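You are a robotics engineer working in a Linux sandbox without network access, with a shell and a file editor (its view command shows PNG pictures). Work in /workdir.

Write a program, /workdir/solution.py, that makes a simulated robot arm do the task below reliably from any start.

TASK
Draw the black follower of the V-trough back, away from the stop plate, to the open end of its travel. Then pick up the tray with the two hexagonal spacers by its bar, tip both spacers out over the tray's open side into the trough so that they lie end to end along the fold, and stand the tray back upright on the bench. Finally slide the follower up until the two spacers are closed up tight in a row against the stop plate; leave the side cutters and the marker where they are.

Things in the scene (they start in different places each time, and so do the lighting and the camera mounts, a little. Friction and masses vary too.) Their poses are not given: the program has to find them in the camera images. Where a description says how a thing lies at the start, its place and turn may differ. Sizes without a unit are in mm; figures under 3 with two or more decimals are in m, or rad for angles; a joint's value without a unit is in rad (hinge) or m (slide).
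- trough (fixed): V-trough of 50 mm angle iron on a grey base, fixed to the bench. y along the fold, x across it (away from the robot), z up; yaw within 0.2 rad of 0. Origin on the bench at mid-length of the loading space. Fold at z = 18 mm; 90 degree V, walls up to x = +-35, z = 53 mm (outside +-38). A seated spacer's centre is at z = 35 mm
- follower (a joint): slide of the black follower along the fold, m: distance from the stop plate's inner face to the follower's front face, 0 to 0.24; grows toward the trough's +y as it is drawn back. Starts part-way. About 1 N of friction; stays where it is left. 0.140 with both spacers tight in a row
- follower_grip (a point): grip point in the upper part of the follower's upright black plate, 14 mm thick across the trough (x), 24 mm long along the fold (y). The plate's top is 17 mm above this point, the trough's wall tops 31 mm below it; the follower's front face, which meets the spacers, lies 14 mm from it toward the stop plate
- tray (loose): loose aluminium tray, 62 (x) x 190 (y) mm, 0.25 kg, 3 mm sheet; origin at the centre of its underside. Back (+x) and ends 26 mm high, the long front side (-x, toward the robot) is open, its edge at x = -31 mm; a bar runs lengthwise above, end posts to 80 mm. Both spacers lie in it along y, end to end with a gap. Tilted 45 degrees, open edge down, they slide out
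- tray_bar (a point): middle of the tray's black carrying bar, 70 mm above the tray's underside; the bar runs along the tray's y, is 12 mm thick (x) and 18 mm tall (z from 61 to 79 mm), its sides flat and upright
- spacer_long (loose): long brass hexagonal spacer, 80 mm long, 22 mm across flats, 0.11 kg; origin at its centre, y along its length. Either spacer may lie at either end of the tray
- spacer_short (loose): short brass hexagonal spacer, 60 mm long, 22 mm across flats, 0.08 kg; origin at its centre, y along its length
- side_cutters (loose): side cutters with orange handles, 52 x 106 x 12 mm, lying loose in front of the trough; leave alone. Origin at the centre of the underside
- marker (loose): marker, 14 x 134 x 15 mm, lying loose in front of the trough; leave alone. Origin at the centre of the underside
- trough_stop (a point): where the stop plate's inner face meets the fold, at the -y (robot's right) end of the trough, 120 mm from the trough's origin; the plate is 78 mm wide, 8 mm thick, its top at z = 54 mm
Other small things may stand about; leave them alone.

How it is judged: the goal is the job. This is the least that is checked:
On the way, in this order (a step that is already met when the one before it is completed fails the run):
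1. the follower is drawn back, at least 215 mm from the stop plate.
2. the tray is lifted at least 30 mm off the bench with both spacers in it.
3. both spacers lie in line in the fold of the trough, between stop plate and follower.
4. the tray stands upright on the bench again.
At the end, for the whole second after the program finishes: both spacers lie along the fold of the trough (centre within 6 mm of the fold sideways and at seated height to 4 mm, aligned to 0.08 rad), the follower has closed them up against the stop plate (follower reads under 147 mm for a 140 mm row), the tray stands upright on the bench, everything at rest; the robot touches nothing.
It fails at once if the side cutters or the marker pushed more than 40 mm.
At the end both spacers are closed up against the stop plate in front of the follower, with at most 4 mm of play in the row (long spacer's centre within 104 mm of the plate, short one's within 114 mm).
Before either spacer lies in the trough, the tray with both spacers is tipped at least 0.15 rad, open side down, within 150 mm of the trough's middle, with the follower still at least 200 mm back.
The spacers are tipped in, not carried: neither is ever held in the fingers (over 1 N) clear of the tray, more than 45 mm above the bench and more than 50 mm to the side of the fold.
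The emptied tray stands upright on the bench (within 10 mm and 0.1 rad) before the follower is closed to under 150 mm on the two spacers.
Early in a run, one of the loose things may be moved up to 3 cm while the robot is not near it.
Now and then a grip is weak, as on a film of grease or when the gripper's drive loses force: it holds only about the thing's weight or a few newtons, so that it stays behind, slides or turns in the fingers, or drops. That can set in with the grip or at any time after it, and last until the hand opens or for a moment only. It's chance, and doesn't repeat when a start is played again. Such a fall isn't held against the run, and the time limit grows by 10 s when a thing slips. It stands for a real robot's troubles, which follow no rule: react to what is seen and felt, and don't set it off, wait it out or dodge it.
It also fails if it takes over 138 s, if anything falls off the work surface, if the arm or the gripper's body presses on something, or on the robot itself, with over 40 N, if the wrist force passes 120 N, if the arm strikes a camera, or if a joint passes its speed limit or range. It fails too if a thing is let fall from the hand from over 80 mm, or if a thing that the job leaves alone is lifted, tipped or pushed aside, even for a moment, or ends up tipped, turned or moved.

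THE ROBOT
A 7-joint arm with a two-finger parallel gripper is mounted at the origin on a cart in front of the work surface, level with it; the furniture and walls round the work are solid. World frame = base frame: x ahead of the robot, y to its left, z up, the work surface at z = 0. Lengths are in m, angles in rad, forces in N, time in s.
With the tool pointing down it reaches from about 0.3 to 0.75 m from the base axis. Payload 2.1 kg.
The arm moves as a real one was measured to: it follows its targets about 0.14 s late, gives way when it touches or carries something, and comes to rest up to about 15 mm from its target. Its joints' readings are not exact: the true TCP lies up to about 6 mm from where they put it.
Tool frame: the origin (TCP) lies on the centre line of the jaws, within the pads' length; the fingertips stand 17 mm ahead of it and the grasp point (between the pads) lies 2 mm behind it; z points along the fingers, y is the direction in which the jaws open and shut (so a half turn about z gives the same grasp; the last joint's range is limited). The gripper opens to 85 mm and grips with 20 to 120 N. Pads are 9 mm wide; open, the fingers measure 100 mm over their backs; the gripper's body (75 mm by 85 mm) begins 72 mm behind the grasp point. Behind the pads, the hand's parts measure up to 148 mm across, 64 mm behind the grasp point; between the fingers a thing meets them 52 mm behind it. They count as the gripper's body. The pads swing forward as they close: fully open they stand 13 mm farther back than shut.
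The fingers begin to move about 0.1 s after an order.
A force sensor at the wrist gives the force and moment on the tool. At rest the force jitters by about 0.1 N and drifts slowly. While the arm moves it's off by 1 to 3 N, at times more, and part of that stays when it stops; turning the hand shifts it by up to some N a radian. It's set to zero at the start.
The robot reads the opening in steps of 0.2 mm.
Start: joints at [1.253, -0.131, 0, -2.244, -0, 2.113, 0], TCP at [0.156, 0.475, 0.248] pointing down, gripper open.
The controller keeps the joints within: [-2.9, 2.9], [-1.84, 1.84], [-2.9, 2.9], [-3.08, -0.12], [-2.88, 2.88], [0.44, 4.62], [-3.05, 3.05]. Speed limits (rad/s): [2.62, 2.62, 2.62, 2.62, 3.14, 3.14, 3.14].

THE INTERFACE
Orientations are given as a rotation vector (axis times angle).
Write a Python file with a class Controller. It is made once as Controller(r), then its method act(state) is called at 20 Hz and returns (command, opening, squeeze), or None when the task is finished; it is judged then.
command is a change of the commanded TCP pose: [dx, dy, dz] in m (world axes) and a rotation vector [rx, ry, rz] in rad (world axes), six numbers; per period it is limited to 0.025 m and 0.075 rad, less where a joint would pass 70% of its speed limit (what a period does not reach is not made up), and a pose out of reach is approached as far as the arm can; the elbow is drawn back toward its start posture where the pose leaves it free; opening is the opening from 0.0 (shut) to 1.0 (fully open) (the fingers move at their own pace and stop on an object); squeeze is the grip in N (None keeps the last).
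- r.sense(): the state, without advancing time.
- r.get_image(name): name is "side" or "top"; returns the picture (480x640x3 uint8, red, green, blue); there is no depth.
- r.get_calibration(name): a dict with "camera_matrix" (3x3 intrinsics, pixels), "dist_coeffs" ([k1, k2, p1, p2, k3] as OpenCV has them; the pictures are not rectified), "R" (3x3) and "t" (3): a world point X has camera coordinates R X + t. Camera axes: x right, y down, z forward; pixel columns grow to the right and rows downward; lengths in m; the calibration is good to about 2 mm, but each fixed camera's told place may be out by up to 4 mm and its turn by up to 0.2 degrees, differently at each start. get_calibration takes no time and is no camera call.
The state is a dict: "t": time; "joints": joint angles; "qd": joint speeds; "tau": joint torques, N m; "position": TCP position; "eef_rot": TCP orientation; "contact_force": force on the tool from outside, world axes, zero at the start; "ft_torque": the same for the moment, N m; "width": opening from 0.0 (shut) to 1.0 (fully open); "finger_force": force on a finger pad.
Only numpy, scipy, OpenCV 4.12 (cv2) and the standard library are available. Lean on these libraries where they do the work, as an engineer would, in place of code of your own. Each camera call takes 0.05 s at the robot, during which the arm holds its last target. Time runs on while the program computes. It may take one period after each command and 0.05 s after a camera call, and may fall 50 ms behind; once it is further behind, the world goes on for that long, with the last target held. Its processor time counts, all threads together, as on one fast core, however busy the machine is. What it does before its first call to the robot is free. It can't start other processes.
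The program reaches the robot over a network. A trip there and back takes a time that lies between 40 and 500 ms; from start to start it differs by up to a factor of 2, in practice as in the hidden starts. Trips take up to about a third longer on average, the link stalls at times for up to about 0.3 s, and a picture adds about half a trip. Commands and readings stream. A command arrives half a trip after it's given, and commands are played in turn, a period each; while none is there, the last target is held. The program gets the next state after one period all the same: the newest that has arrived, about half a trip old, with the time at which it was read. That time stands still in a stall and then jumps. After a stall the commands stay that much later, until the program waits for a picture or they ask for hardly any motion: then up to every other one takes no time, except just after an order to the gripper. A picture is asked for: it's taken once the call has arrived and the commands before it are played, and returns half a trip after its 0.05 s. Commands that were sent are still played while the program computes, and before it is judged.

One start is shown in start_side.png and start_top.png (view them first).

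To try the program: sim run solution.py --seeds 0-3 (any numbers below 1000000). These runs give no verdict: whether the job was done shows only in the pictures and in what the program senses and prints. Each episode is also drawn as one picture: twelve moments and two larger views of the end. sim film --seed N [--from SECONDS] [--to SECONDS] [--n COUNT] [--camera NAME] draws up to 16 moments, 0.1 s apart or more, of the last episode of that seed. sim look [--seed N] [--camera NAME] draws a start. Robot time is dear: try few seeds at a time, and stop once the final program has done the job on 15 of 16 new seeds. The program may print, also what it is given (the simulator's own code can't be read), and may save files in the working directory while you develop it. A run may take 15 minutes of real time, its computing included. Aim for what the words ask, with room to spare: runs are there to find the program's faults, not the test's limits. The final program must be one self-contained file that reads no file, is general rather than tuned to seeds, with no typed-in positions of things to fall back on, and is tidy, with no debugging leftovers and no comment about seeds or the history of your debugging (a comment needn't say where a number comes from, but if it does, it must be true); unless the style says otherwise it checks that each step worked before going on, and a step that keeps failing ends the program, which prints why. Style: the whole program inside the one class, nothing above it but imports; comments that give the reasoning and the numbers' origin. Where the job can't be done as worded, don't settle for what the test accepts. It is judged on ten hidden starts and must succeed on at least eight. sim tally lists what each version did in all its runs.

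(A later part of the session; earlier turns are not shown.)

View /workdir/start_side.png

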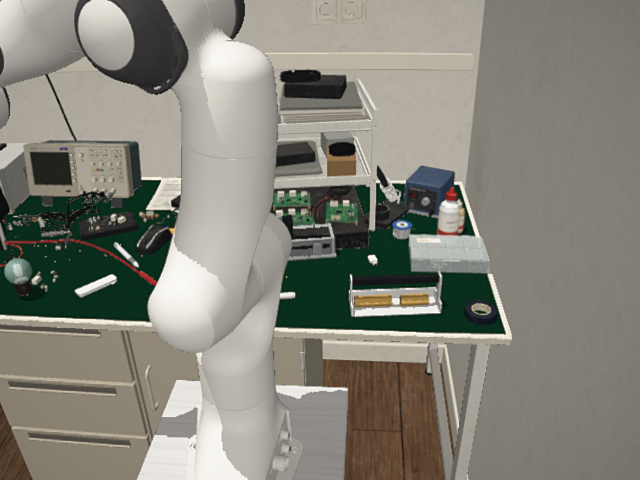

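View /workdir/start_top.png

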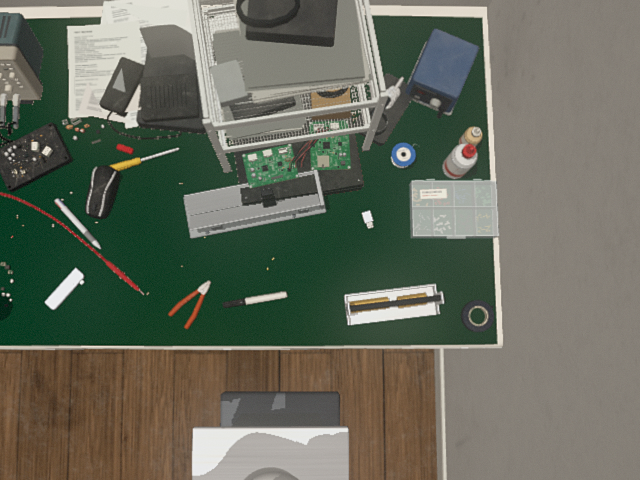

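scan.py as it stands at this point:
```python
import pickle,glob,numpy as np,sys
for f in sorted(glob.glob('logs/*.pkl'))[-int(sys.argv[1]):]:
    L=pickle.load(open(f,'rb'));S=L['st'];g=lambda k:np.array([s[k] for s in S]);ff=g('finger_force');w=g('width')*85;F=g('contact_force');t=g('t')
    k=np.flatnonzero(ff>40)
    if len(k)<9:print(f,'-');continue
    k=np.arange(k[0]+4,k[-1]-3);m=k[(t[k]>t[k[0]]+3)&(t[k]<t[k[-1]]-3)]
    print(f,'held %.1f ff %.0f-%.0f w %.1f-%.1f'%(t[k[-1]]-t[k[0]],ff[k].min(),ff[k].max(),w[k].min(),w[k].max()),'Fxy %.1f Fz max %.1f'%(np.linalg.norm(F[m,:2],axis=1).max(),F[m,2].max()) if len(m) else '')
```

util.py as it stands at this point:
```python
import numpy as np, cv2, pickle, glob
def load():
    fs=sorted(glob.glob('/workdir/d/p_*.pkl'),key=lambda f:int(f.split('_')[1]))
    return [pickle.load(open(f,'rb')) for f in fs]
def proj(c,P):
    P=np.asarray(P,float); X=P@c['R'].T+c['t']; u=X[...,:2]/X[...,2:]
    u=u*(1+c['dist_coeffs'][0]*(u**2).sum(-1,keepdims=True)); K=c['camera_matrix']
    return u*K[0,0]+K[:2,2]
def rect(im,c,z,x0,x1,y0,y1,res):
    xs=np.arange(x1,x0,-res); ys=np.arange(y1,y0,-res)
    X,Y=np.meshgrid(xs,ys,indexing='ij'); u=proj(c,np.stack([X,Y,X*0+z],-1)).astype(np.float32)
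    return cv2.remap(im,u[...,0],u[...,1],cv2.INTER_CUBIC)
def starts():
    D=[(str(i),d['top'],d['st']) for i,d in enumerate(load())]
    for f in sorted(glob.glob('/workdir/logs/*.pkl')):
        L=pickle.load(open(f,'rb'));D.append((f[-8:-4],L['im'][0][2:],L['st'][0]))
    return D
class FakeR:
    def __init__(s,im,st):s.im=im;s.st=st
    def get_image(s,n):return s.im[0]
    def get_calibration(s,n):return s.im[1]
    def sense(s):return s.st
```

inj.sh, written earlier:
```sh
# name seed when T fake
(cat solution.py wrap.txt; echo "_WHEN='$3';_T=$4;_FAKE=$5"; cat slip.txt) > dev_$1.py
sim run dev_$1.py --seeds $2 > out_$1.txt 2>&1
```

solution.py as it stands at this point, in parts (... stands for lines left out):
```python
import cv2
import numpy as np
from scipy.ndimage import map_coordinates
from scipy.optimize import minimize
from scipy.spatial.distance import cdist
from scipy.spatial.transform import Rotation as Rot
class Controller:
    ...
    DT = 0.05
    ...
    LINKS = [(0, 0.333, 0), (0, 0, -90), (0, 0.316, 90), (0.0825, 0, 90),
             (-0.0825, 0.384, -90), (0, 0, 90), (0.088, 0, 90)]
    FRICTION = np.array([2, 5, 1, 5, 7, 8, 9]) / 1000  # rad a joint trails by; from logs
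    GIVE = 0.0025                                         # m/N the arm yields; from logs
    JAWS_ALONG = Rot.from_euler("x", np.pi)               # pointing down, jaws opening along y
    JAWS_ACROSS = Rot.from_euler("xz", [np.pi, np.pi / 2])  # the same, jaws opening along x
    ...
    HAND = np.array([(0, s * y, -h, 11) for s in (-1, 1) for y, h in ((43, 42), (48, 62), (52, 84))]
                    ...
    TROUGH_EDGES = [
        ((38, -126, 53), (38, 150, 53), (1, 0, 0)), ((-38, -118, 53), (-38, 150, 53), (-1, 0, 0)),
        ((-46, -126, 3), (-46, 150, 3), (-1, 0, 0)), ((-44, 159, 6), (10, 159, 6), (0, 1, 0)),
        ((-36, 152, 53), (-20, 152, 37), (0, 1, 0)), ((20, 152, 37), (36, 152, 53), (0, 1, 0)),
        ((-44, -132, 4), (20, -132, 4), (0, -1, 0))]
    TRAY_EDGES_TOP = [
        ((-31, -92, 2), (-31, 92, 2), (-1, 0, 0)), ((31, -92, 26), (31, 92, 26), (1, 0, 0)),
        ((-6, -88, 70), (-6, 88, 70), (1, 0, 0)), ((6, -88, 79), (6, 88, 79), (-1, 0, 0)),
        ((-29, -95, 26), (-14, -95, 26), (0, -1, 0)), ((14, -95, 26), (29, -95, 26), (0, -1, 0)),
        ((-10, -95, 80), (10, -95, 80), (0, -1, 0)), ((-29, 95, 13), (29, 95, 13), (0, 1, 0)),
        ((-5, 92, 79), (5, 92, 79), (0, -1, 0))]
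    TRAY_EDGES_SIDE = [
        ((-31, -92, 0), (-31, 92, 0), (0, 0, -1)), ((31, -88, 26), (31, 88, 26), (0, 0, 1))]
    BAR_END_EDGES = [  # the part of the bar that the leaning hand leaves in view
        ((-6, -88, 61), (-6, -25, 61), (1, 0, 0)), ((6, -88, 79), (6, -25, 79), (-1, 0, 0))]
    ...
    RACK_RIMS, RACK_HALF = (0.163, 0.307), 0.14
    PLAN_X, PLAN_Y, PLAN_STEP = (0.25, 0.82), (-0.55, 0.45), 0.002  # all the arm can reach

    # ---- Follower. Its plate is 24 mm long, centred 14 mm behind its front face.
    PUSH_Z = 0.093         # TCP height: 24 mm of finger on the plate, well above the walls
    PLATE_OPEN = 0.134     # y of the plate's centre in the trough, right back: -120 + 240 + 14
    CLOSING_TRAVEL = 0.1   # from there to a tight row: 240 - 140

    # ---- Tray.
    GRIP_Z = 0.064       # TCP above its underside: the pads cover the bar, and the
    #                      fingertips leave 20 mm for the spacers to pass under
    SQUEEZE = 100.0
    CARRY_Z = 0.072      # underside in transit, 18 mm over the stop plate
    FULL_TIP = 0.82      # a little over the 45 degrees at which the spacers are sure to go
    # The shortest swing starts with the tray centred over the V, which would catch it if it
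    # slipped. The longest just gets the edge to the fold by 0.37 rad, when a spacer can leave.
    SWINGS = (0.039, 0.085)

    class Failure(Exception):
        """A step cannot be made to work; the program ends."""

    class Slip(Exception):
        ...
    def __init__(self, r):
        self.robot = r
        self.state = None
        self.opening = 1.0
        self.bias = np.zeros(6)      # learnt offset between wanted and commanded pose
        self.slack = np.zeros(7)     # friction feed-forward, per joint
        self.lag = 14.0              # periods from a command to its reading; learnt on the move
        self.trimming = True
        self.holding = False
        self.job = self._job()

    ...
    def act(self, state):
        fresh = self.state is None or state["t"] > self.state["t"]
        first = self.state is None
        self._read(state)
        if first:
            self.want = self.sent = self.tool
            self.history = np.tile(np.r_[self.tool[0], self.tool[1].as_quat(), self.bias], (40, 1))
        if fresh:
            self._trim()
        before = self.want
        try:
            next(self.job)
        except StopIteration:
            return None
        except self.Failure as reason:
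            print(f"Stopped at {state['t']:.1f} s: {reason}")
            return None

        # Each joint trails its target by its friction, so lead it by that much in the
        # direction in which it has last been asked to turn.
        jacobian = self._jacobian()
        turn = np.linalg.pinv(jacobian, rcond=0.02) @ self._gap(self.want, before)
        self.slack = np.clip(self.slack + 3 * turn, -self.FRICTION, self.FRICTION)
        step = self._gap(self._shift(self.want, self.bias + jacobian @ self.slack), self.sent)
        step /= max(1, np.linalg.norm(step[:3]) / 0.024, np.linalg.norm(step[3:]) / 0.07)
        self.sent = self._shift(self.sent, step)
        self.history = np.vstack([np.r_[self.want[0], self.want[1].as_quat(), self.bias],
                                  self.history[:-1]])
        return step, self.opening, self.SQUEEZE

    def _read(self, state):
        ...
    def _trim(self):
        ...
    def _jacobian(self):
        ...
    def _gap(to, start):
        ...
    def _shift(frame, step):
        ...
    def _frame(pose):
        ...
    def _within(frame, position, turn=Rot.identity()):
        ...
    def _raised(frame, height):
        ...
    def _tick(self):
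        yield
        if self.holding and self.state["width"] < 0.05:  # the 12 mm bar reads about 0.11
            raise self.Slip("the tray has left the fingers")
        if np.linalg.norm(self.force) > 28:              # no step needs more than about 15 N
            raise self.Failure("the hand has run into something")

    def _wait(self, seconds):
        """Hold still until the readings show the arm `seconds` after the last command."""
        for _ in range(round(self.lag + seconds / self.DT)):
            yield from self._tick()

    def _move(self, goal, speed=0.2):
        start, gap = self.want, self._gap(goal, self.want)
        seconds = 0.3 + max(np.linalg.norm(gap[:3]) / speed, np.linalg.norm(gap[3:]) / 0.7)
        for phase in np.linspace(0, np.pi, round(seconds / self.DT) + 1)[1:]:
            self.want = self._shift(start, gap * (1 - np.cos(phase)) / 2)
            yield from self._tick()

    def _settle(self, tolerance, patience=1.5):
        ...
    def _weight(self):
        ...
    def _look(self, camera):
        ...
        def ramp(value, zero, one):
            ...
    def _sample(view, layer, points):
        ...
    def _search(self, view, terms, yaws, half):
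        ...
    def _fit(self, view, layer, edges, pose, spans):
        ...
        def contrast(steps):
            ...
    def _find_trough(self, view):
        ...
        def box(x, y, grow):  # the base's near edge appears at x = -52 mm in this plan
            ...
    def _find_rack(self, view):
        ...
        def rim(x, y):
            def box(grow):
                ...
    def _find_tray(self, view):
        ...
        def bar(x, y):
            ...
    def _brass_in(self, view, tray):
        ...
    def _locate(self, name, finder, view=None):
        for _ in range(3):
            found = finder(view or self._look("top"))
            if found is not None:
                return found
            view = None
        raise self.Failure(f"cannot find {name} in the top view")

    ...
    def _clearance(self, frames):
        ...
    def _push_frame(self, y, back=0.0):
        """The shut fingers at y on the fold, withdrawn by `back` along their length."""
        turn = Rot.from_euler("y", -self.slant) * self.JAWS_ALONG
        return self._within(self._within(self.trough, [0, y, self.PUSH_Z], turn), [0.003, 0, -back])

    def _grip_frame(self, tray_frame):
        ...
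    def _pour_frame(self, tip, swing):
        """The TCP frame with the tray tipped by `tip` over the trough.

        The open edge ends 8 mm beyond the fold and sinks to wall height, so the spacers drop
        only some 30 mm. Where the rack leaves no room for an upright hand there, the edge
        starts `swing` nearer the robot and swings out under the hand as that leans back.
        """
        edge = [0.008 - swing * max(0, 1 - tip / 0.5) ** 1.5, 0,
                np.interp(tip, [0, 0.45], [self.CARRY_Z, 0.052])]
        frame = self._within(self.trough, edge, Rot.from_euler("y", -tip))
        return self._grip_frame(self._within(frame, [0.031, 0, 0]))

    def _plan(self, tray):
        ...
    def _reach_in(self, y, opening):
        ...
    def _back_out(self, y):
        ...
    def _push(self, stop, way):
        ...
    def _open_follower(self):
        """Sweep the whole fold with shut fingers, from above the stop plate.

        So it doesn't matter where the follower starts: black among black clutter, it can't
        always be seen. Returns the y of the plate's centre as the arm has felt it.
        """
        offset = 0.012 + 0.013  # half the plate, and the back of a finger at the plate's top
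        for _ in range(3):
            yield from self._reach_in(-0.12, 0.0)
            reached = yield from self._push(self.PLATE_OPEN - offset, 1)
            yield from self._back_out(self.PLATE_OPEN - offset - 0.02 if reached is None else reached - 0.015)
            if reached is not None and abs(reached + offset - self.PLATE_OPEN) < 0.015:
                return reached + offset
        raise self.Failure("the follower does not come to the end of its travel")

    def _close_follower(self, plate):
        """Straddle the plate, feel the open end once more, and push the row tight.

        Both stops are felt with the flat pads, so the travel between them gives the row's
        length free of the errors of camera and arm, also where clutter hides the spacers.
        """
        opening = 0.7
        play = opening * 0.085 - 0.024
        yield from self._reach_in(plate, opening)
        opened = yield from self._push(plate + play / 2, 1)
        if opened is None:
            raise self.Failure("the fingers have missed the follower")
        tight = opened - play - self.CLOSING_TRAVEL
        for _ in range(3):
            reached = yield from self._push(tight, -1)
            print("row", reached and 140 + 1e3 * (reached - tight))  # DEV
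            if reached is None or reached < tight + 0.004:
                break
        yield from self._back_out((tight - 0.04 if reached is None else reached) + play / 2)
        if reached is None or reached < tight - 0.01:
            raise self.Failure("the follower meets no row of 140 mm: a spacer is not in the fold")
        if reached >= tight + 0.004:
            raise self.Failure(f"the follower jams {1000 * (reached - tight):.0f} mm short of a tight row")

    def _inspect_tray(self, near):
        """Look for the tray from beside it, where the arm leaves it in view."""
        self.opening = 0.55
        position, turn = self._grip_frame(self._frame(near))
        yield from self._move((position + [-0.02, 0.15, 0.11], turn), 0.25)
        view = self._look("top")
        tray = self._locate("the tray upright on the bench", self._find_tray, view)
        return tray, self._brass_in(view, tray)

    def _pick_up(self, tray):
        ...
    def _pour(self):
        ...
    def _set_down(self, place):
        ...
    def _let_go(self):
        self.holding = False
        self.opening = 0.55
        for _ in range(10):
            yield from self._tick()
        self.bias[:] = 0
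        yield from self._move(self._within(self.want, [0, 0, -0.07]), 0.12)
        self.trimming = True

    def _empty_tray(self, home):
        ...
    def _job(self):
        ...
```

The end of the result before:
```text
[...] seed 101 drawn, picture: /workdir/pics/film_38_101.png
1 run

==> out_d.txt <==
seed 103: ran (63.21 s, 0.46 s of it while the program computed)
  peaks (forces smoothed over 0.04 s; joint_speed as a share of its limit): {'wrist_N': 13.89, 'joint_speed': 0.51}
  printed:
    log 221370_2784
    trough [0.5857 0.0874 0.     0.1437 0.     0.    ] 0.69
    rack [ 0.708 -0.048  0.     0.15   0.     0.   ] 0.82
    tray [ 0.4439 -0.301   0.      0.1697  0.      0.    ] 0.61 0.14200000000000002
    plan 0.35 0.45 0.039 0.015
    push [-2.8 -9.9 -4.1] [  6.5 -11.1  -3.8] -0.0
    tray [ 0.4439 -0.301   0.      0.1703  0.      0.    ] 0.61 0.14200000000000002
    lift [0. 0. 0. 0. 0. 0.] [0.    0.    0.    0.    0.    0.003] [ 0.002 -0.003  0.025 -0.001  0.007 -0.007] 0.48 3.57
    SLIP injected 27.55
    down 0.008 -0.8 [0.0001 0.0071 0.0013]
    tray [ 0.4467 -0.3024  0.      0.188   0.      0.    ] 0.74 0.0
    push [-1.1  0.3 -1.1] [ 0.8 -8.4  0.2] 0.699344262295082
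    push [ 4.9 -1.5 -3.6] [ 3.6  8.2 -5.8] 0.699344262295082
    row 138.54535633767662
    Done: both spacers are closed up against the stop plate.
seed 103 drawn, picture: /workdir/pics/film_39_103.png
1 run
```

```bash
cd /workdir; python3 scan.py 4; sed -i 's/,.128,/,.165,/' slip.txt
bash inj.sh a 102 "y>-.003" 6 1 & bash inj.sh b 107 "tip>.25" 4 1 & bash inj.sh c 101 "tip>.75" 3 1 & bash inj.sh d 103 "y>-.28 and z>.13" 1 1 & wait; tail -n 30 out_?.txt | grep -vE "settle|rack|plan|trough \["
```

```text
logs/221370_2772.pkl held 15.1 ff 98-99 w 9.0-11.1 Fxy 1.6 Fz max -1.7
logs/221370_2775.pkl held 15.6 ff 98-100 w 9.0-11.1 Fxy 2.2 Fz max -1.2
logs/221370_2779.pkl held 14.6 ff 98-99 w 9.0-11.1 Fxy 3.0 Fz max -1.9
logs/221370_2784.pkl held 16.9 ff 30-99 w 9.0-11.1 Fxy 1.8 Fz max -0.9
==> out_a.txt <==
seed 102: ran (39.82 s, 0.8 s of it while the program computed)
  peaks (forces smoothed over 0.04 s; joint_speed as a share of its limit): {'wrist_N': 9.65, 'joint_speed': 0.46}
  printed:
    log 221525_2893
    tray [ 0.4683 -0.2888  0.      0.164   0.      0.    ] 0.67 0.14200000000000002
    push [-5.3 -4.   0.7] [-3.  -7.9  3.9] -0.0
    tray [ 0.4684 -0.2888  0.      0.1645  0.      0.    ] 0.67 0.14200000000000002
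    lift [ 0.     0.    -0.002  0.     0.    -0.003] [ 0.     0.    -0.001  0.     0.    -0.002] [ 0.002 -0.003  0.025 -0.005  0.006 -0.007] 0.43 3.75
    SLIP injected 27.4917
    At 34.1 s the tray has left the fingers; looking for it again.
    tray [ 0.7267 -0.0313  0.      0.1496  0.      0.    ] 0.21 0.0
    tray [ 0.7268 -0.0314  0.      0.1502  0.      0.    ] 0.21 0.0
    tray [ 0.7268 -0.0316  0.      0.1493  0.      0.    ] 0.21 0.0
    Stopped at 36.4 s: cannot find the tray upright on the bench in the top view
seed 102 drawn, picture: /workdir/pics/film_42_102.png
1 run

==> out_b.txt <==
seed 107: ran (40.41 s, 0.82 s of it while the program computed)
  peaks (forces smoothed over 0.04 s; joint_speed as a share of its limit): {'wrist_N': 8.7, 'joint_speed': 0.56}
  printed:
    log 221525_2892
    tray [ 0.4052 -0.2745  0.     -0.1013  0.      0.    ] 0.72 0.14200000000000002
    push [-2.   2.4  0.7] [ 4.1 -7.   0.2] -0.0
    tray [ 0.4053 -0.2745  0.     -0.1015  0.      0.    ] 0.72 0.14200000000000002
    lift [ 0.     0.     0.     0.     0.    -0.004] [ 0.     0.    -0.001  0.     0.     0.006] [ 0.001 -0.002  0.024 -0.002  0.008 -0.008] 0.67 4.56
    SLIP injected 29.2667
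    At 34.0 s the tray has left the fingers; looking for it again.
    tray [0.5685 0.0006 0.     0.0932 0.     0.    ] 0.15 0.14400000000000002
    tray [0.5685 0.0007 0.     0.093  0.     0.    ] 0.15 0.14400000000000002
    tray [0.5685 0.0007 0.     0.0929 0.     0.    ] 0.14 0.146
    Stopped at 36.3 s: cannot find the tray upright on the bench in the top view
seed 107 drawn, picture: /workdir/pics/film_43_107.png
1 run

==> out_c.txt <==
seed 101: ran (50.86 s, 0.82 s of it while the program computed)
  peaks (forces smoothed over 0.04 s; joint_speed as a share of its limit): {'wrist_N': 9.78, 'joint_speed': 0.5}
  printed:
    log 221525_2888
    tray [ 0.4711 -0.1985  0.      0.442   0.      0.    ] 0.73 0.14400000000000002
    push [-7.6 -0.7 -2.2] [ 4.4 -8.3 -2.4] -0.0
    tray [ 0.4711 -0.1985  0.      0.4422  0.      0.    ] 0.73 0.14400000000000002
    lift [ 0.     0.     0.003  0.     0.    -0.004] [ 0.     0.    -0.028  0.     0.    -0.002] [ 0.005 -0.005  0.028 -0.003  0.003 -0.007] 0.63 2.29
    At 25.9 s the tray did not come up with the hand; looking for it again.
    tray [ 0.4725 -0.1943  0.      0.4453  0.      0.    ] 0.74 0.146
    lift [ 0.     0.     0.003  0.     0.    -0.005] [0.    0.    0.002 0.    0.    0.009] [ 0.002 -0.002  0.021  0.003  0.013 -0.006] 0.6 4.93
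    SLIP injected 41.5333
    At 45.1 s the tray has left the fingers; looking for it again.
    tray [0.612  0.0106 0.     0.0596 0.     0.    ] 0.21 0.136
    tray [0.612  0.0105 0.     0.0596 0.     0.    ] 0.21 0.136
    tray [0.612  0.0108 0.     0.0593 0.     0.    ] 0.21 0.136
    Stopped at 47.1 s: cannot find the tray upright on the bench in the top view
seed 101 drawn, picture: /workdir/pics/film_41_101.png
1 run

==> out_d.txt <==
seed 103: ran (77.48 s, 0.62 s of it while the program computed)
  peaks (forces smoothed over 0.04 s; joint_speed as a share of its limit): {'wrist_N': 13.38, 'joint_speed': 0.51}
  printed:
    log 221525_2884
    tray [ 0.4439 -0.301   0.      0.1697  0.      0.    ] 0.61 0.14200000000000002
    push [-2.9 -9.9 -4. ] [  6.2 -10.7  -3.4] -0.0
    tray [ 0.444  -0.3012  0.      0.1704  0.      0.    ] 0.61 0.14200000000000002
    lift [ 0.     0.    -0.     0.     0.     0.001] [0.    0.    0.001 0.    0.    0.004] [ 0.002 -0.003  0.025 -0.001  0.007 -0.008] 0.48 3.52
    SLIP injected 27.6
    At 29.5 s the tray has left the fingers; looking for it again.
    tray [ 0.4809 -0.2059  0.      0.1308  0.      0.    ] 0.56 0.13
    lift [ 0.     0.    -0.     0.     0.    -0.002] [ 0.     0.    -0.001  0.     0.    -0.005] [ 0.001 -0.003  0.026 -0.008  0.004 -0.007] 0.52 3.6
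    down 0.008 -0.9 [0.0002 0.006  0.0006]
    tray [ 0.442  -0.2773  0.      0.1909  0.      0.    ] 0.64 0.0
    push [-1.1  0.3 -1.1] [ 0.7 -8.1  0.3] 0.699344262295082
    push [ 4.8 -1.5 -3.2] [ 3.8  8.2 -6.1] 0.699344262295082
    row 138.54747765769918
    Done: both spacers are closed up against the stop plate.
seed 103 drawn, picture: /workdir/pics/film_40_103.png
1 run
```

```bash
cd /workdir; python3 - <<'E'
import pickle,cv2,numpy as np
from util import *
A=[]
for f,q in(('221525_2893',(.542,.026)),('221525_2892',(.5925,.003)),('221525_2888',(.598,.03))):
    L=pickle.load(open(f'logs/{f}.pkl','rb'));_,n,im,c=L['im'][-1]
    A.append(rect(im,c,.053,q[0]-.1,q[0]+.1,q[1]-.2,q[1]+.2,.0004)[:500,:1000,::-1])
cv2.imwrite('/tmp/a.png',np.vstack(A))
E
python3 plot.py 221525_2888 20 47; sim film --seed 102 --from 27.5 --to 37 --n 12 --camera top
```

View /tmp/a.png

View /tmp/p.png

```text
picture: /workdir/pics/part_0_102.png
```

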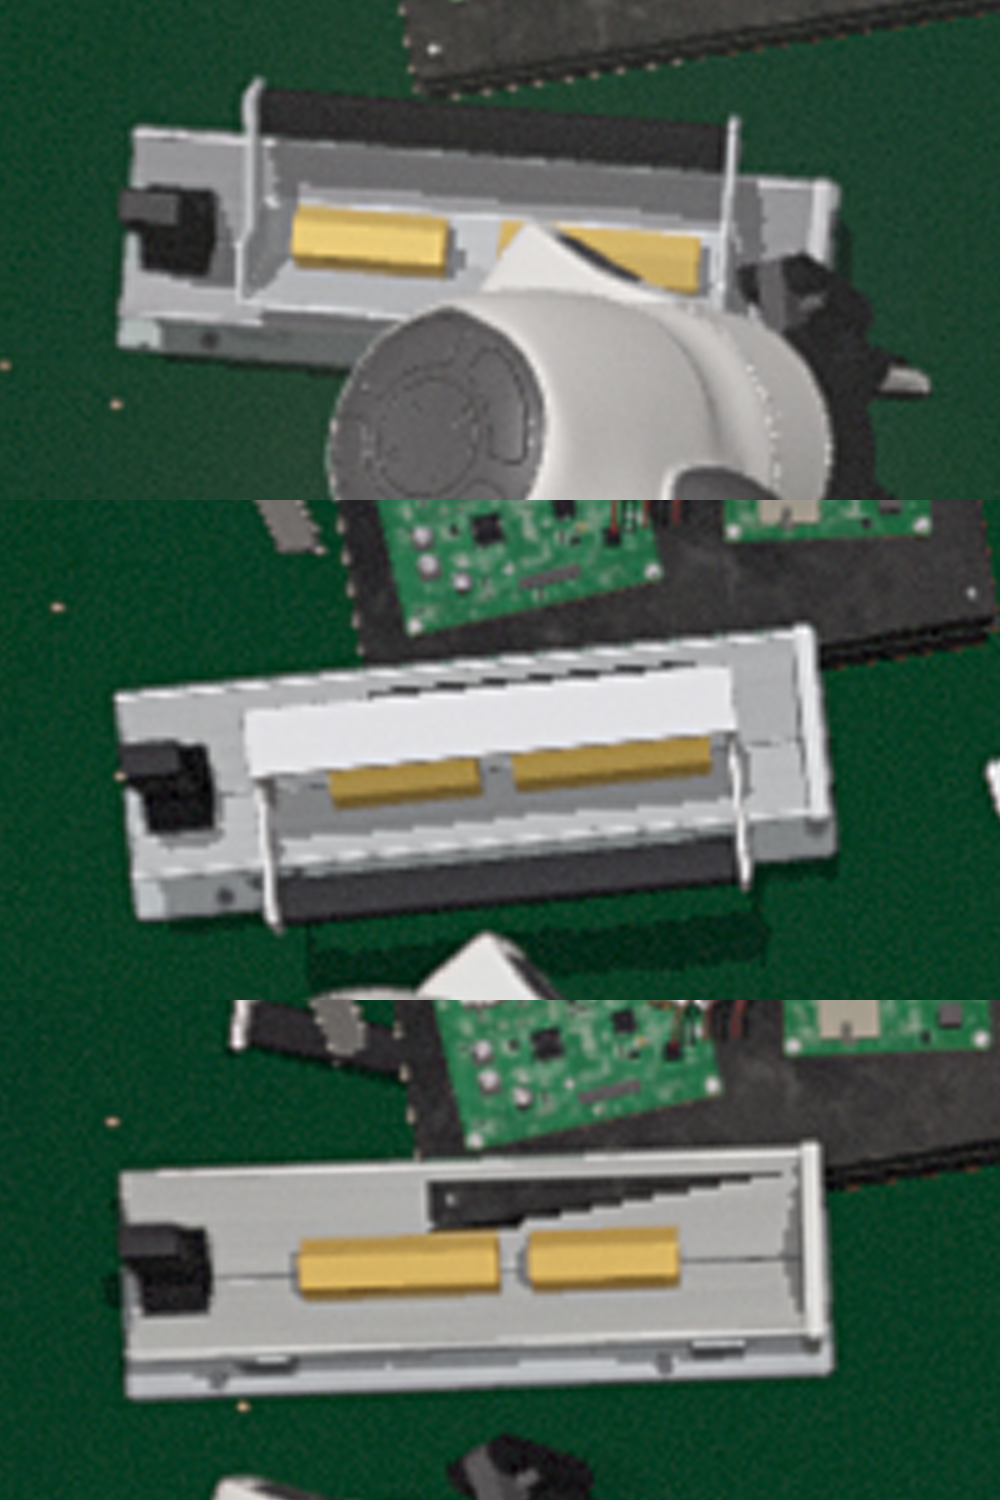

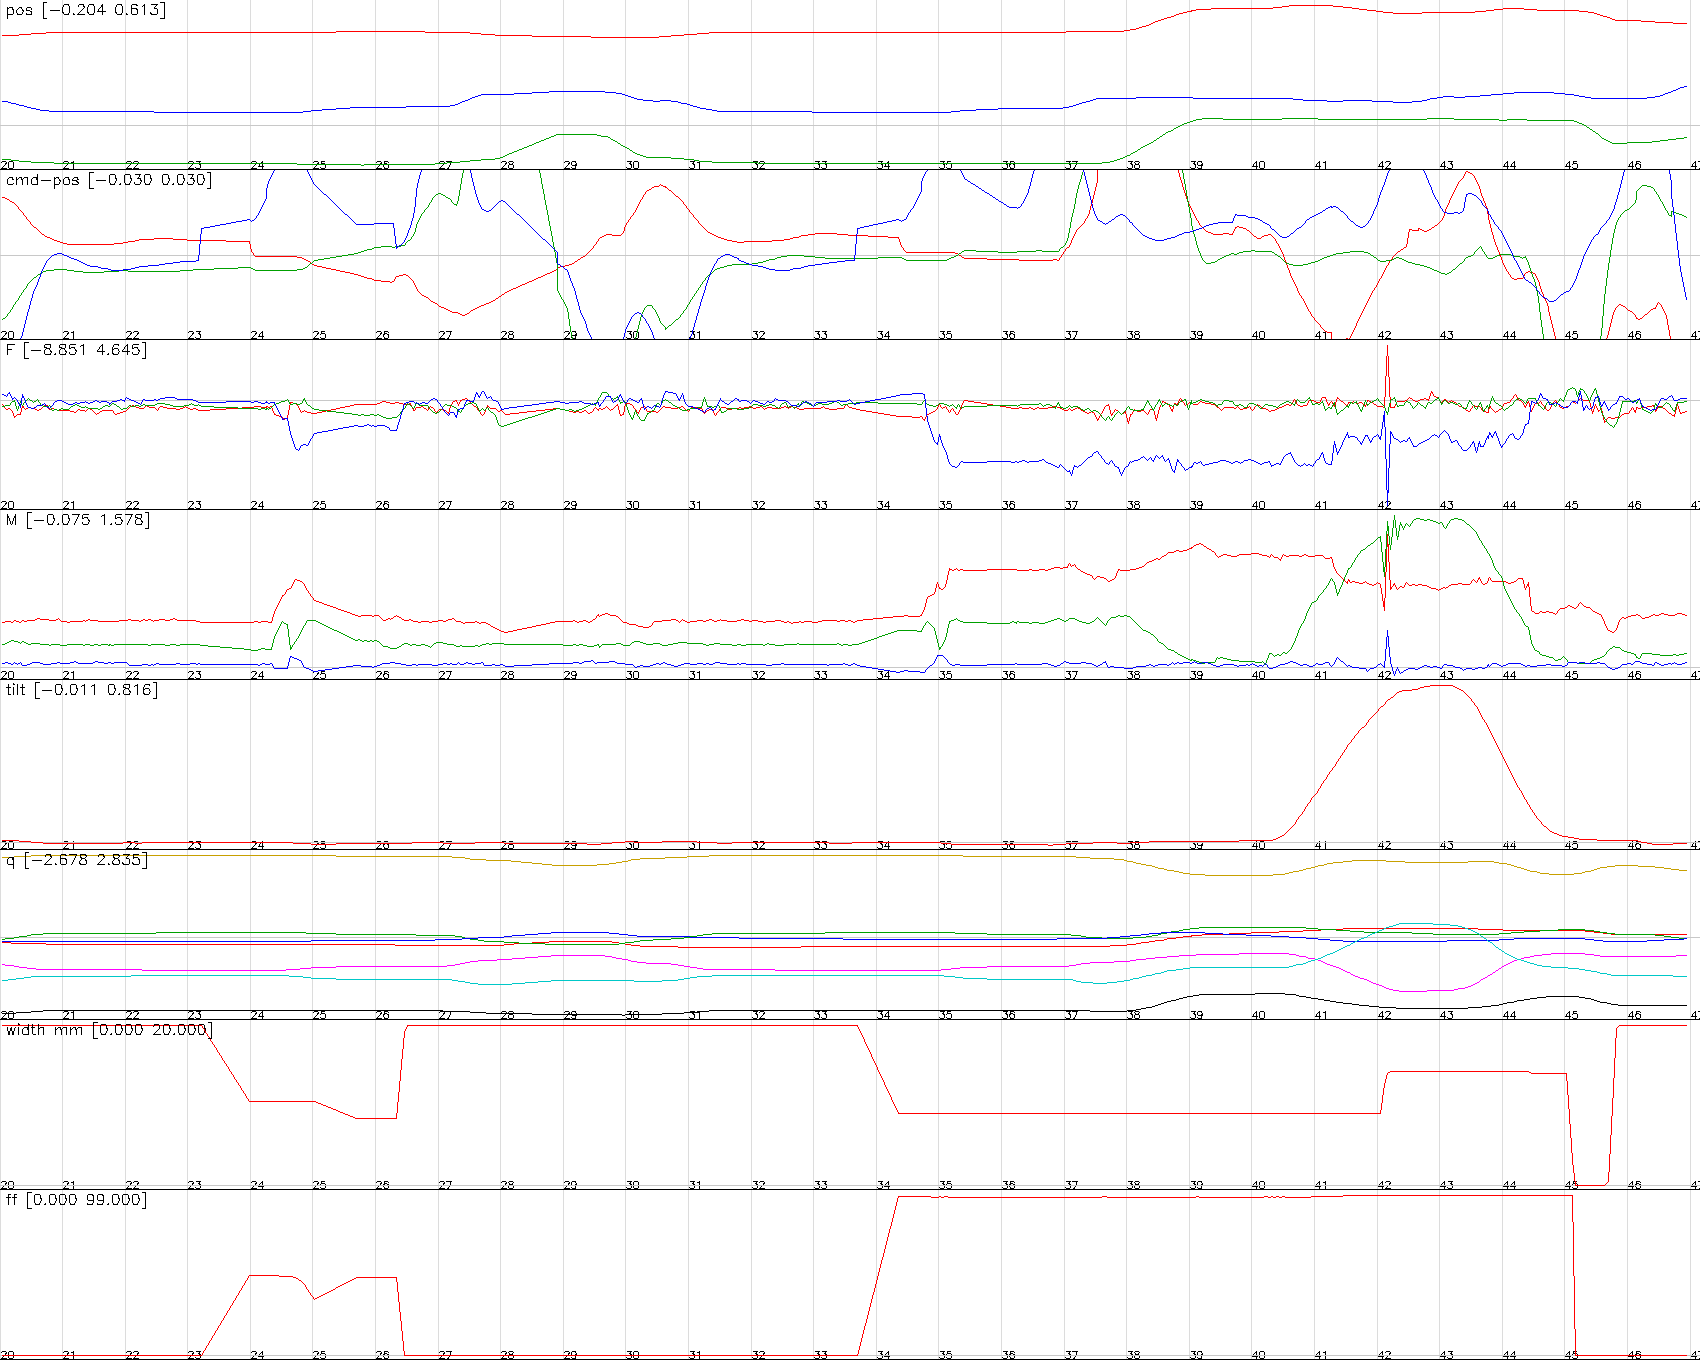

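```bash
cd /workdir; python3 - <<'E'
s=open('solution.py').read()
def rep(a,b,new):
    global s
    i=s.index(a);j=s.index(b,i);s=s[:i]+new+s[j:]
def sub(a,b):
    global s
    assert a in s,a
    s=s.replace(a,b)
sub("GRIP_Z = 0.064 ","GRIP_Z = 0.061 ");sub("leave 20 mm for","leave about 20 mm for")
sub('''        edge = [0.008 - swing * max(0, 1 - tip / 0.5) ** 1.5, 0,
                np.interp(tip, [0, 0.45], [self.CARRY_Z, 0.052])]
''','''        level = np.interp(swing, self.SWINGS, [0.062, self.CARRY_Z])  # higher to cross the wall
        edge = [0.008 - swing * max(0, 1 - tip / 0.5) ** 1.5, 0, np.interp(tip, [0, 0.45], [level, 0.052])]
''')
sub("[0, y, self.PUSH_Z], turn), [0.003, 0, -back])","[self.aside, y, self.PUSH_Z], turn),\n                            [0.003, 0, -back])")
sub("        self.holding = False\n        self.job","        self.holding = False\n        self.aside = 0.0             # the pushing fingers' offset across the trough\n        self.job")
sub("            self.want = self.sent = self.tool\n","            self.want = self.sent = self.park = self.tool\n")
sub('''        for _ in range(3):
            yield from self._reach_in(-0.12, 0.0)''','''        for self.aside in (0, 0.008, -0.008):  # after a miss, try to either side
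            yield from self._reach_in(-0.12, 0.0)''')
sub("self.PLATE_OPEN) < 0.015","self.PLATE_OPEN) < 0.02")
rep("        yield from self._reach_in(plate, opening)","        tight = ",'''        for self.aside in self.aside + np.array([0, 0.008, -0.008]):
            yield from self._reach_in(plate, opening)
            opened = yield from self._push(plate + play / 2, 1)
            if opened is not None:
                break
            yield from self._back_out(plate + play / 2 + 0.03)
        else:
            raise self.Failure("the fingers keep missing the follower")
''')
sub("        tight = opened - play - self.CLOSING_TRAVEL\n","        tight = opened - play - self.CLOSING_TRAVEL - 0.0015  # the pads give; from logs\n")
rep("    def _inspect_tray","    def _job",'''    def _survey_tray(self):
        """Look for the tray from the start pose, where the arm hides nothing."""
        yield from self._move(self.park, 0.25)
        view = self._look("top")
        tray = self._locate("the tray upright on the bench", self._find_tray, view)
        return tray, self._brass_in(view, tray)

    def _inspect_tray(self, expected):
        """Look at the tray from right beside it; if it is not where expected, from afar."""
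        self.opening = self.BAR_OPENING
        position, turn = self._grip_frame(self._frame(expected))
        yield from self._move((position + [-0.02, 0.15, 0.11], turn), 0.25)
        view = self._look("top")
        tray = self._find_tray(view)
        if tray is None or np.linalg.norm(tray[:2] - expected[:2]) > 0.016:
            return (yield from self._survey_tray())
        return tray, self._brass_in(view, tray)

    def _grip_is_firm(self):
        return self.state["finger_force"] > 0.75 * self.SQUEEZE

    def _pick_up(self, tray):
        grip = self._grip_frame(self._frame(tray))
        yield from self._move(self._within(grip, [0, 0, -0.075]), 0.2)
        yield from self._move(grip, 0.08)
        if (yield from self._settle(0.004)) > 0.01:
            raise self.Slip("the hand does not get down to the bar")
        self.tare = yield from self._weight()
        self.trimming = False
        self.opening = 0.0
        yield from self._pause(0.5)
        self.holding = True
        seen, contrast = self._fit(self._look("side"), "light", self.TRAY_EDGES_SIDE, tray,
                                   [0, 0, 0.021, 0, 0, 0.06])
        gripped = self.tool

        # Lift it a little, where a fall does no harm, and see that it has come along unmoved.
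        self.bias[2] += self.LOADED * self.GIVE
        yield from self._move(self._raised(grip, 0.03), 0.06)
        self.trimming = True
        yield from self._pause(0.25)
        view = self._look("side")
        due = seen + np.r_[self.tool[0] - gripped[0], 0, 0, 0]
        found, _ = self._fit(view, "light", self.TRAY_EDGES_SIDE, due, [0, 0, 0.036, 0, 0, 0.2])
        in_view = contrast > 0.25
        moved = in_view and (found[2] < due[2] - 0.008 or abs(found[5] - due[5]) > 0.07)
        weight = (yield from self._weight()) - self.tare
        print("lift", (found - due).round(3), round(contrast, 2), round(weight, 2), round(self.state["finger_force"]))  # DEV
        if moved or weight < 0.6 * self.EMPTY or not self._grip_is_firm():
            self.trimming = False
            yield from self._move(grip, 0.06)
            raise self.Slip("the grip on the tray does not hold")
        yield from self._move(self._raised(grip, self.CARRY_Z), 0.12)

    def _secure(self, load, tip):
        """Over the trough, make sure that the tray still hangs in a firm grip.

        One that slips here sinks at most 20 mm onto the walls, its bar still between the
        fingers, and the wrist feels its weight go. Then follow it down and grip it afresh.
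        """
        yield from self._wait(0.1)
        weight = (yield from self._weight()) - self.tare
        print("secure", round(weight, 2), round(self.state["finger_force"]), (self._gap(self.want, self.tool) * 1e3).round())  # DEV
        if weight > load / 2 and self._grip_is_firm():
            return
        print(f"At {self.state['t']:.1f} s the tray is slipping over the trough; gripping it afresh.")
        hanging = self.want
        down = self.trough[1].apply([np.sin(tip), 0, -np.cos(tip)])
        self.trimming = False
        self.bias[:] = 0
        yield from self._move((hanging[0] + 0.018 * down, hanging[1]), 0.05)
        for opening in (0.22, 0.35, 0.5):  # at first only just off the bar, which stays caged
            self.opening = opening
            yield from self._pause(0.7)
            self.opening = 0.0
            yield from self._wait(0.4)
            if self._grip_is_firm():
                break
        else:
            raise self.Failure("the gripper does not regain its force")
        self.bias[2] = load * self.GIVE
        yield from self._move(hanging, 0.05)
        self.trimming = True
        yield from self._wait(0.3)

    def _pour(self):
        level = self._pour_frame(0, self.swing)
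        over = np.r_[level[0][:2], self.CARRY_Z + self.GRIP_Z], level[1]
        yield from self._move(over, 0.18)
        yield from self._move(level, 0.08)
        yield from self._secure(self.LOADED, 0)
        shift = np.zeros(6)
        if self.swing > self.SWINGS[0]:
            # A long swing leaves only about 15 mm to spare at the near wall, so take out the
            # error between camera and arm: see in the trough's own camera where the bar is.
            view = self._look("top")
            due = np.r_[self.tool[0] - [0, 0, self.GRIP_Z], self.trough[1].as_rotvec()[2], 0, 0]
            found, contrast = self._fit(view, "light", self.BAR_END_EDGES, due, [0.015, 0, 0, 0, 0, 0])
            print("gate", (found - due).round(4), round(contrast, 2))  # DEV
            if contrast > 0.3:
                shift = due - found

        # The spacers start to slide at about 0.17 rad. The further back the swing begins, the
        # faster it must be for them to reach the edge only after that is over the V. Beyond
        # 0.5 rad the wrist joints turn several times as fast as the tray, so slow down.
        brisk = np.interp(self.swing, [0.03, 0.075], [0.4, 0.8])
        tip = 0.0
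        while tip < self.FULL_TIP:
            rate = np.interp(tip, [0, 0.1, 0.42, 0.55, 0.75, self.FULL_TIP],
                             [0.15, brisk, brisk, 0.4, 0.4, 0.15])
            tip += rate * self.DT
            # In the logs the wrist outruns the big joints, which carries the tray too far out.
            lead = np.r_[self.trough[1].apply([-0.018 * rate, 0, 0]), 0, 0, 0]
            self.want = self._shift(self._pour_frame(tip, self.swing), (shift + lead) * min(1, tip / 0.1))
            yield from self._tick()
        yield from self._secure(self.EMPTY, tip)

        # Rise before levelling, to free a spacer that may lie between edge and wall.
        yield from self._move(self._raised(self.want, 0.01), 0.05)
        for phase in np.linspace(0, np.pi, 36):
            left = (1 + np.cos(phase)) / 2
            frame = self._raised(self._pour_frame(tip * left, self.swing), 0.01 * np.sqrt(left))
            self.want = self._shift(frame, shift * left)
            yield from self._tick()
        yield from self._secure(self.EMPTY, 0)
        yield from self._move(self._raised(over, 0.005), 0.08)

    def _set_down(self, place):
        grip = self._grip_frame(self._frame(place))
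        yield from self._move(self._raised(grip, self.CARRY_Z), 0.2)
        yield from self._move(self._raised(grip, 0.015), 0.1)
        self.trimming = False
        for depth in (0.008, 0.016, 0.024):
            yield from self._move(self._raised(grip, -depth), 0.04)
            yield from self._wait(0.0)
            if (yield from self._weight()) - self.tare < self.EMPTY / 3:
                return
        raise self.Failure("the tray does not come to rest on the bench")

    def _let_go(self):
        self.holding = False
        self.opening = self.BAR_OPENING
        yield from self._pause(0.5)
        self.bias[:] = 0
        yield from self._move(self._within(self.want, [0, 0, -0.085]), 0.12)
        self.trimming = True

    def _empty_tray(self, tray):
        # Things may have been moved since the first picture. Where the tray stands now is
        # also the one place known to be free for putting it back.
        tray, brass = yield from self._inspect_tray(tray)
        home = tray
        for _ in range(4):
            try:
                yield from self._pick_up(tray)
                yield from self._pour()
                yield from self._set_down(home)
                tray = home
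            except self.Slip as reason:
                print(f"At {self.state['t']:.1f} s {reason}; looking for it again.")
            yield from self._let_go()
            tray, brass = yield from self._inspect_tray(tray)
            if brass < 0.02:
                return
        raise self.Failure("the spacers are still in the tray after four tries")

''')
sub("    SQUEEZE = 100.0\n","    SQUEEZE = 100.0\n    BAR_OPENING = 0.55   # 47 mm: 17 mm to spare on either side of the bar\n    LOADED, EMPTY = 4.3, 2.45  # its weight with and without the spacers, N\n")
rep("    def _wait(","    def _move(",'''    def _pause(self, seconds):
        """Hold the wanted pose, as the robot will play it."""
        for _ in range(round(seconds / self.DT)):
            yield from self._tick()

    def _wait(self, seconds):
        """Hold it until the readings show the arm `seconds` after the last move."""
        yield from self._pause(self.lag * self.DT + seconds)

''')
open('solution.py','w').write(s)
E
sed -i 's/if s._n<_T\*20: return o\[0\],.165,o\[2\]/if s._n<_T*20: return o[0],.150,o[2]/' slip.txt
bash inj.sh a 102 "y>-.003" 60 1 & bash inj.sh b 107 "tip>.25" 60 1 & bash inj.sh c 101 "peak>.75 and tip<.5" 60 1 & bash inj.sh d 100 "y>-.003" .5 1 & wait; tail -n 30 out_?.txt | grep -vE "settle|rack|trough \["
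```

```text
==> out_a.txt <==
seed 102: ran (75.3 s, 0.91 s of it while the program computed)
  peaks (forces smoothed over 0.04 s; joint_speed as a share of its limit): {'wrist_N': 15.2, 'joint_speed': 0.48}
  printed:
    log 221814_3043
    tray [ 0.4683 -0.2888  0.      0.164   0.      0.    ] 0.67 0.14200000000000002
    plan 0.35 0.45 0.039 0.015
    push [-6.1 -3.7  1.1] [-3.1 -8.1  3.7] -0.0
    tray [ 0.4684 -0.2888  0.      0.1645  0.      0.    ] 0.67 0.14200000000000002
    lift [ 0.     0.    -0.001  0.     0.    -0.001] 0.44 3.82 98
    SLIP injected 27.525
    secure -3.1 99 [  0.   3. -11.   7.  13. -12.]
    At 29.1 s the tray is slipping over the trough; gripping it afresh.
    secure -3.03 98 [ -0.  -1. -12. -13.   6.  -0.]
    At 36.0 s the tray is slipping over the trough; gripping it afresh.
    secure 1.16 98 [-1.  4.  2. 17. 22. -1.]
    At 43.1 s the tray is slipping over the trough; gripping it afresh.
    tray [ 0.4679 -0.2797  0.      0.1783  0.      0.    ] 0.7 0.0
    push [-1.7 -1.1 -0.8] [-2.1 -9.1  1.8] 0.699344262295082
    push [ 0.8 -0.  -0.6] [ 4.8  7.9 -5.7] 0.699344262295082
    row 139.97356407118372
    Done: both spacers are closed up against the stop plate.
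seed 102 drawn, picture: /workdir/pics/film_44_102.png
1 run

==> out_b.txt <==
seed 107: ran (64.57 s, 0.54 s of it while the program computed)
  peaks (forces smoothed over 0.04 s; joint_speed as a share of its limit): {'wrist_N': 14.68, 'joint_speed': 0.58}
  printed:
    log 221815_3046
    tray [ 0.4052 -0.2745  0.     -0.1013  0.      0.    ] 0.72 0.14200000000000002
    plan 0.35 0.45 0.039 0.015
    push [-2.   2.4  0.7] [ 4.3 -7.3  0.1] -0.0
    tray [ 0.4053 -0.2745  0.     -0.1015  0.      0.    ] 0.72 0.14200000000000002
    lift [ 0.     0.    -0.001  0.     0.     0.004] 0.64 4.8 102
    secure 4.03 102 [ 6.  5.  1. 11. -1. -0.]
    SLIP injected 29.6
    secure 0.23 99 [  6.  -5.   0. -10. -21.   0.]
    At 32.0 s the tray is slipping over the trough; gripping it afresh.
    secure 2.86 99 [-3.  3.  2.  6. 21. -5.]
    tray [ 0.4016 -0.2656  0.     -0.0802  0.      0.    ] 0.74 0.0
    push [-0.8 -0.8 -0.9] [ 0.9 -8.7  0.5] 0.699344262295082
    push [ 4.6 -0.2 -3.1] [ 6.9  9.7 -6.1] 0.699344262295082
    row 139.82399015213917
    Done: both spacers are closed up against the stop plate.
seed 107 drawn, picture: /workdir/pics/film_45_107.png
1 run

==> out_c.txt <==
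seed 101: ran (68.05 s, 0.61 s of it while the program computed)
  peaks (forces smoothed over 0.04 s; joint_speed as a share of its limit): {'wrist_N': 13.43, 'joint_speed': 0.53}
  printed:
    log 221814_3052
    tray [ 0.4711 -0.1985  0.      0.442   0.      0.    ] 0.73 0.14400000000000002
    plan 0.35 0.45 0.039 0.015
    push [-7.5 -0.9 -2.4] [ 4.5 -8.  -2.3] -0.0
    tray [ 0.4711 -0.1985  0.      0.442   0.      0.    ] 0.73 0.14400000000000002
    lift [0.    0.    0.001 0.    0.    0.01 ] 0.6 5.22 98
    secure 5.51 98 [  5.   7.   2.  12.   1. -10.]
    secure 3.76 100 [  8.  -4.   2. -15. -23.  -0.]
    SLIP injected 34.1583
    secure 0.11 99 [-4.  4. -2.  8. 29. -2.]
    At 36.2 s the tray is slipping over the trough; gripping it afresh.
    tray [ 0.4678 -0.1923  0.      0.516   0.      0.    ] 0.74 0.0
    push [-0.8 -0.4 -0.7] [ 0.4 -8.2  1.7] 0.699344262295082
    push [ 3.1 -0.1 -2.2] [ 7.1  9.4 -6.8] 0.699344262295082
    row 139.89420747032776
    Done: both spacers are closed up against the stop plate.
seed 101 drawn, picture: /workdir/pics/film_47_101.png
1 run

==> out_d.txt <==
seed 100: ran (69.54 s, 0.6 s of it while the program computed)
  peaks (forces smoothed over 0.04 s; joint_speed as a share of its limit): {'wrist_N': 16.31, 'joint_speed': 0.44}
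  printed:
    log 221815_3049
    tray [ 0.3872 -0.2244  0.      0.0379  0.      0.    ] 0.65 0.14200000000000002
    plan 0.35 0.45 0.0482 0.015
    push [ 1.1  5.6 -0.8] [ -6.2 -11.    4. ] -0.0
    tray [ 0.3872 -0.2244  0.      0.0379  0.      0.    ] 0.65 0.14200000000000002
    lift [0.    0.    0.002 0.    0.    0.001] 0.61 4.55 98
    SLIP injected 29.2917
    secure -2.4 99 [  2.   8. -10.  20.  19.   4.]
    At 30.9 s the tray is slipping over the trough; gripping it afresh.
    gate [0. 0. 0. 0. 0. 0.] 0.56
    secure 2.65 97 [  3.  -1.  -1. -20. -20.  -3.]
    secure 2.54 98 [-1.  4.  5. 21. 23. -2.]
    tray [ 0.3806 -0.2183  0.      0.062   0.      0.    ] 0.69 0.0
    push [-1.4  0.  -0.3] [-3.7 -7.1  2.2] 0.699344262295082
    push [-0.  -0.   0.3] [ 2.9  8.1 -1.9] 0.699344262295082
    row 139.9799029481706
    Done: both spacers are closed up against the stop plate.
seed 100 drawn, picture: /workdir/pics/film_46_100.png
1 run
```

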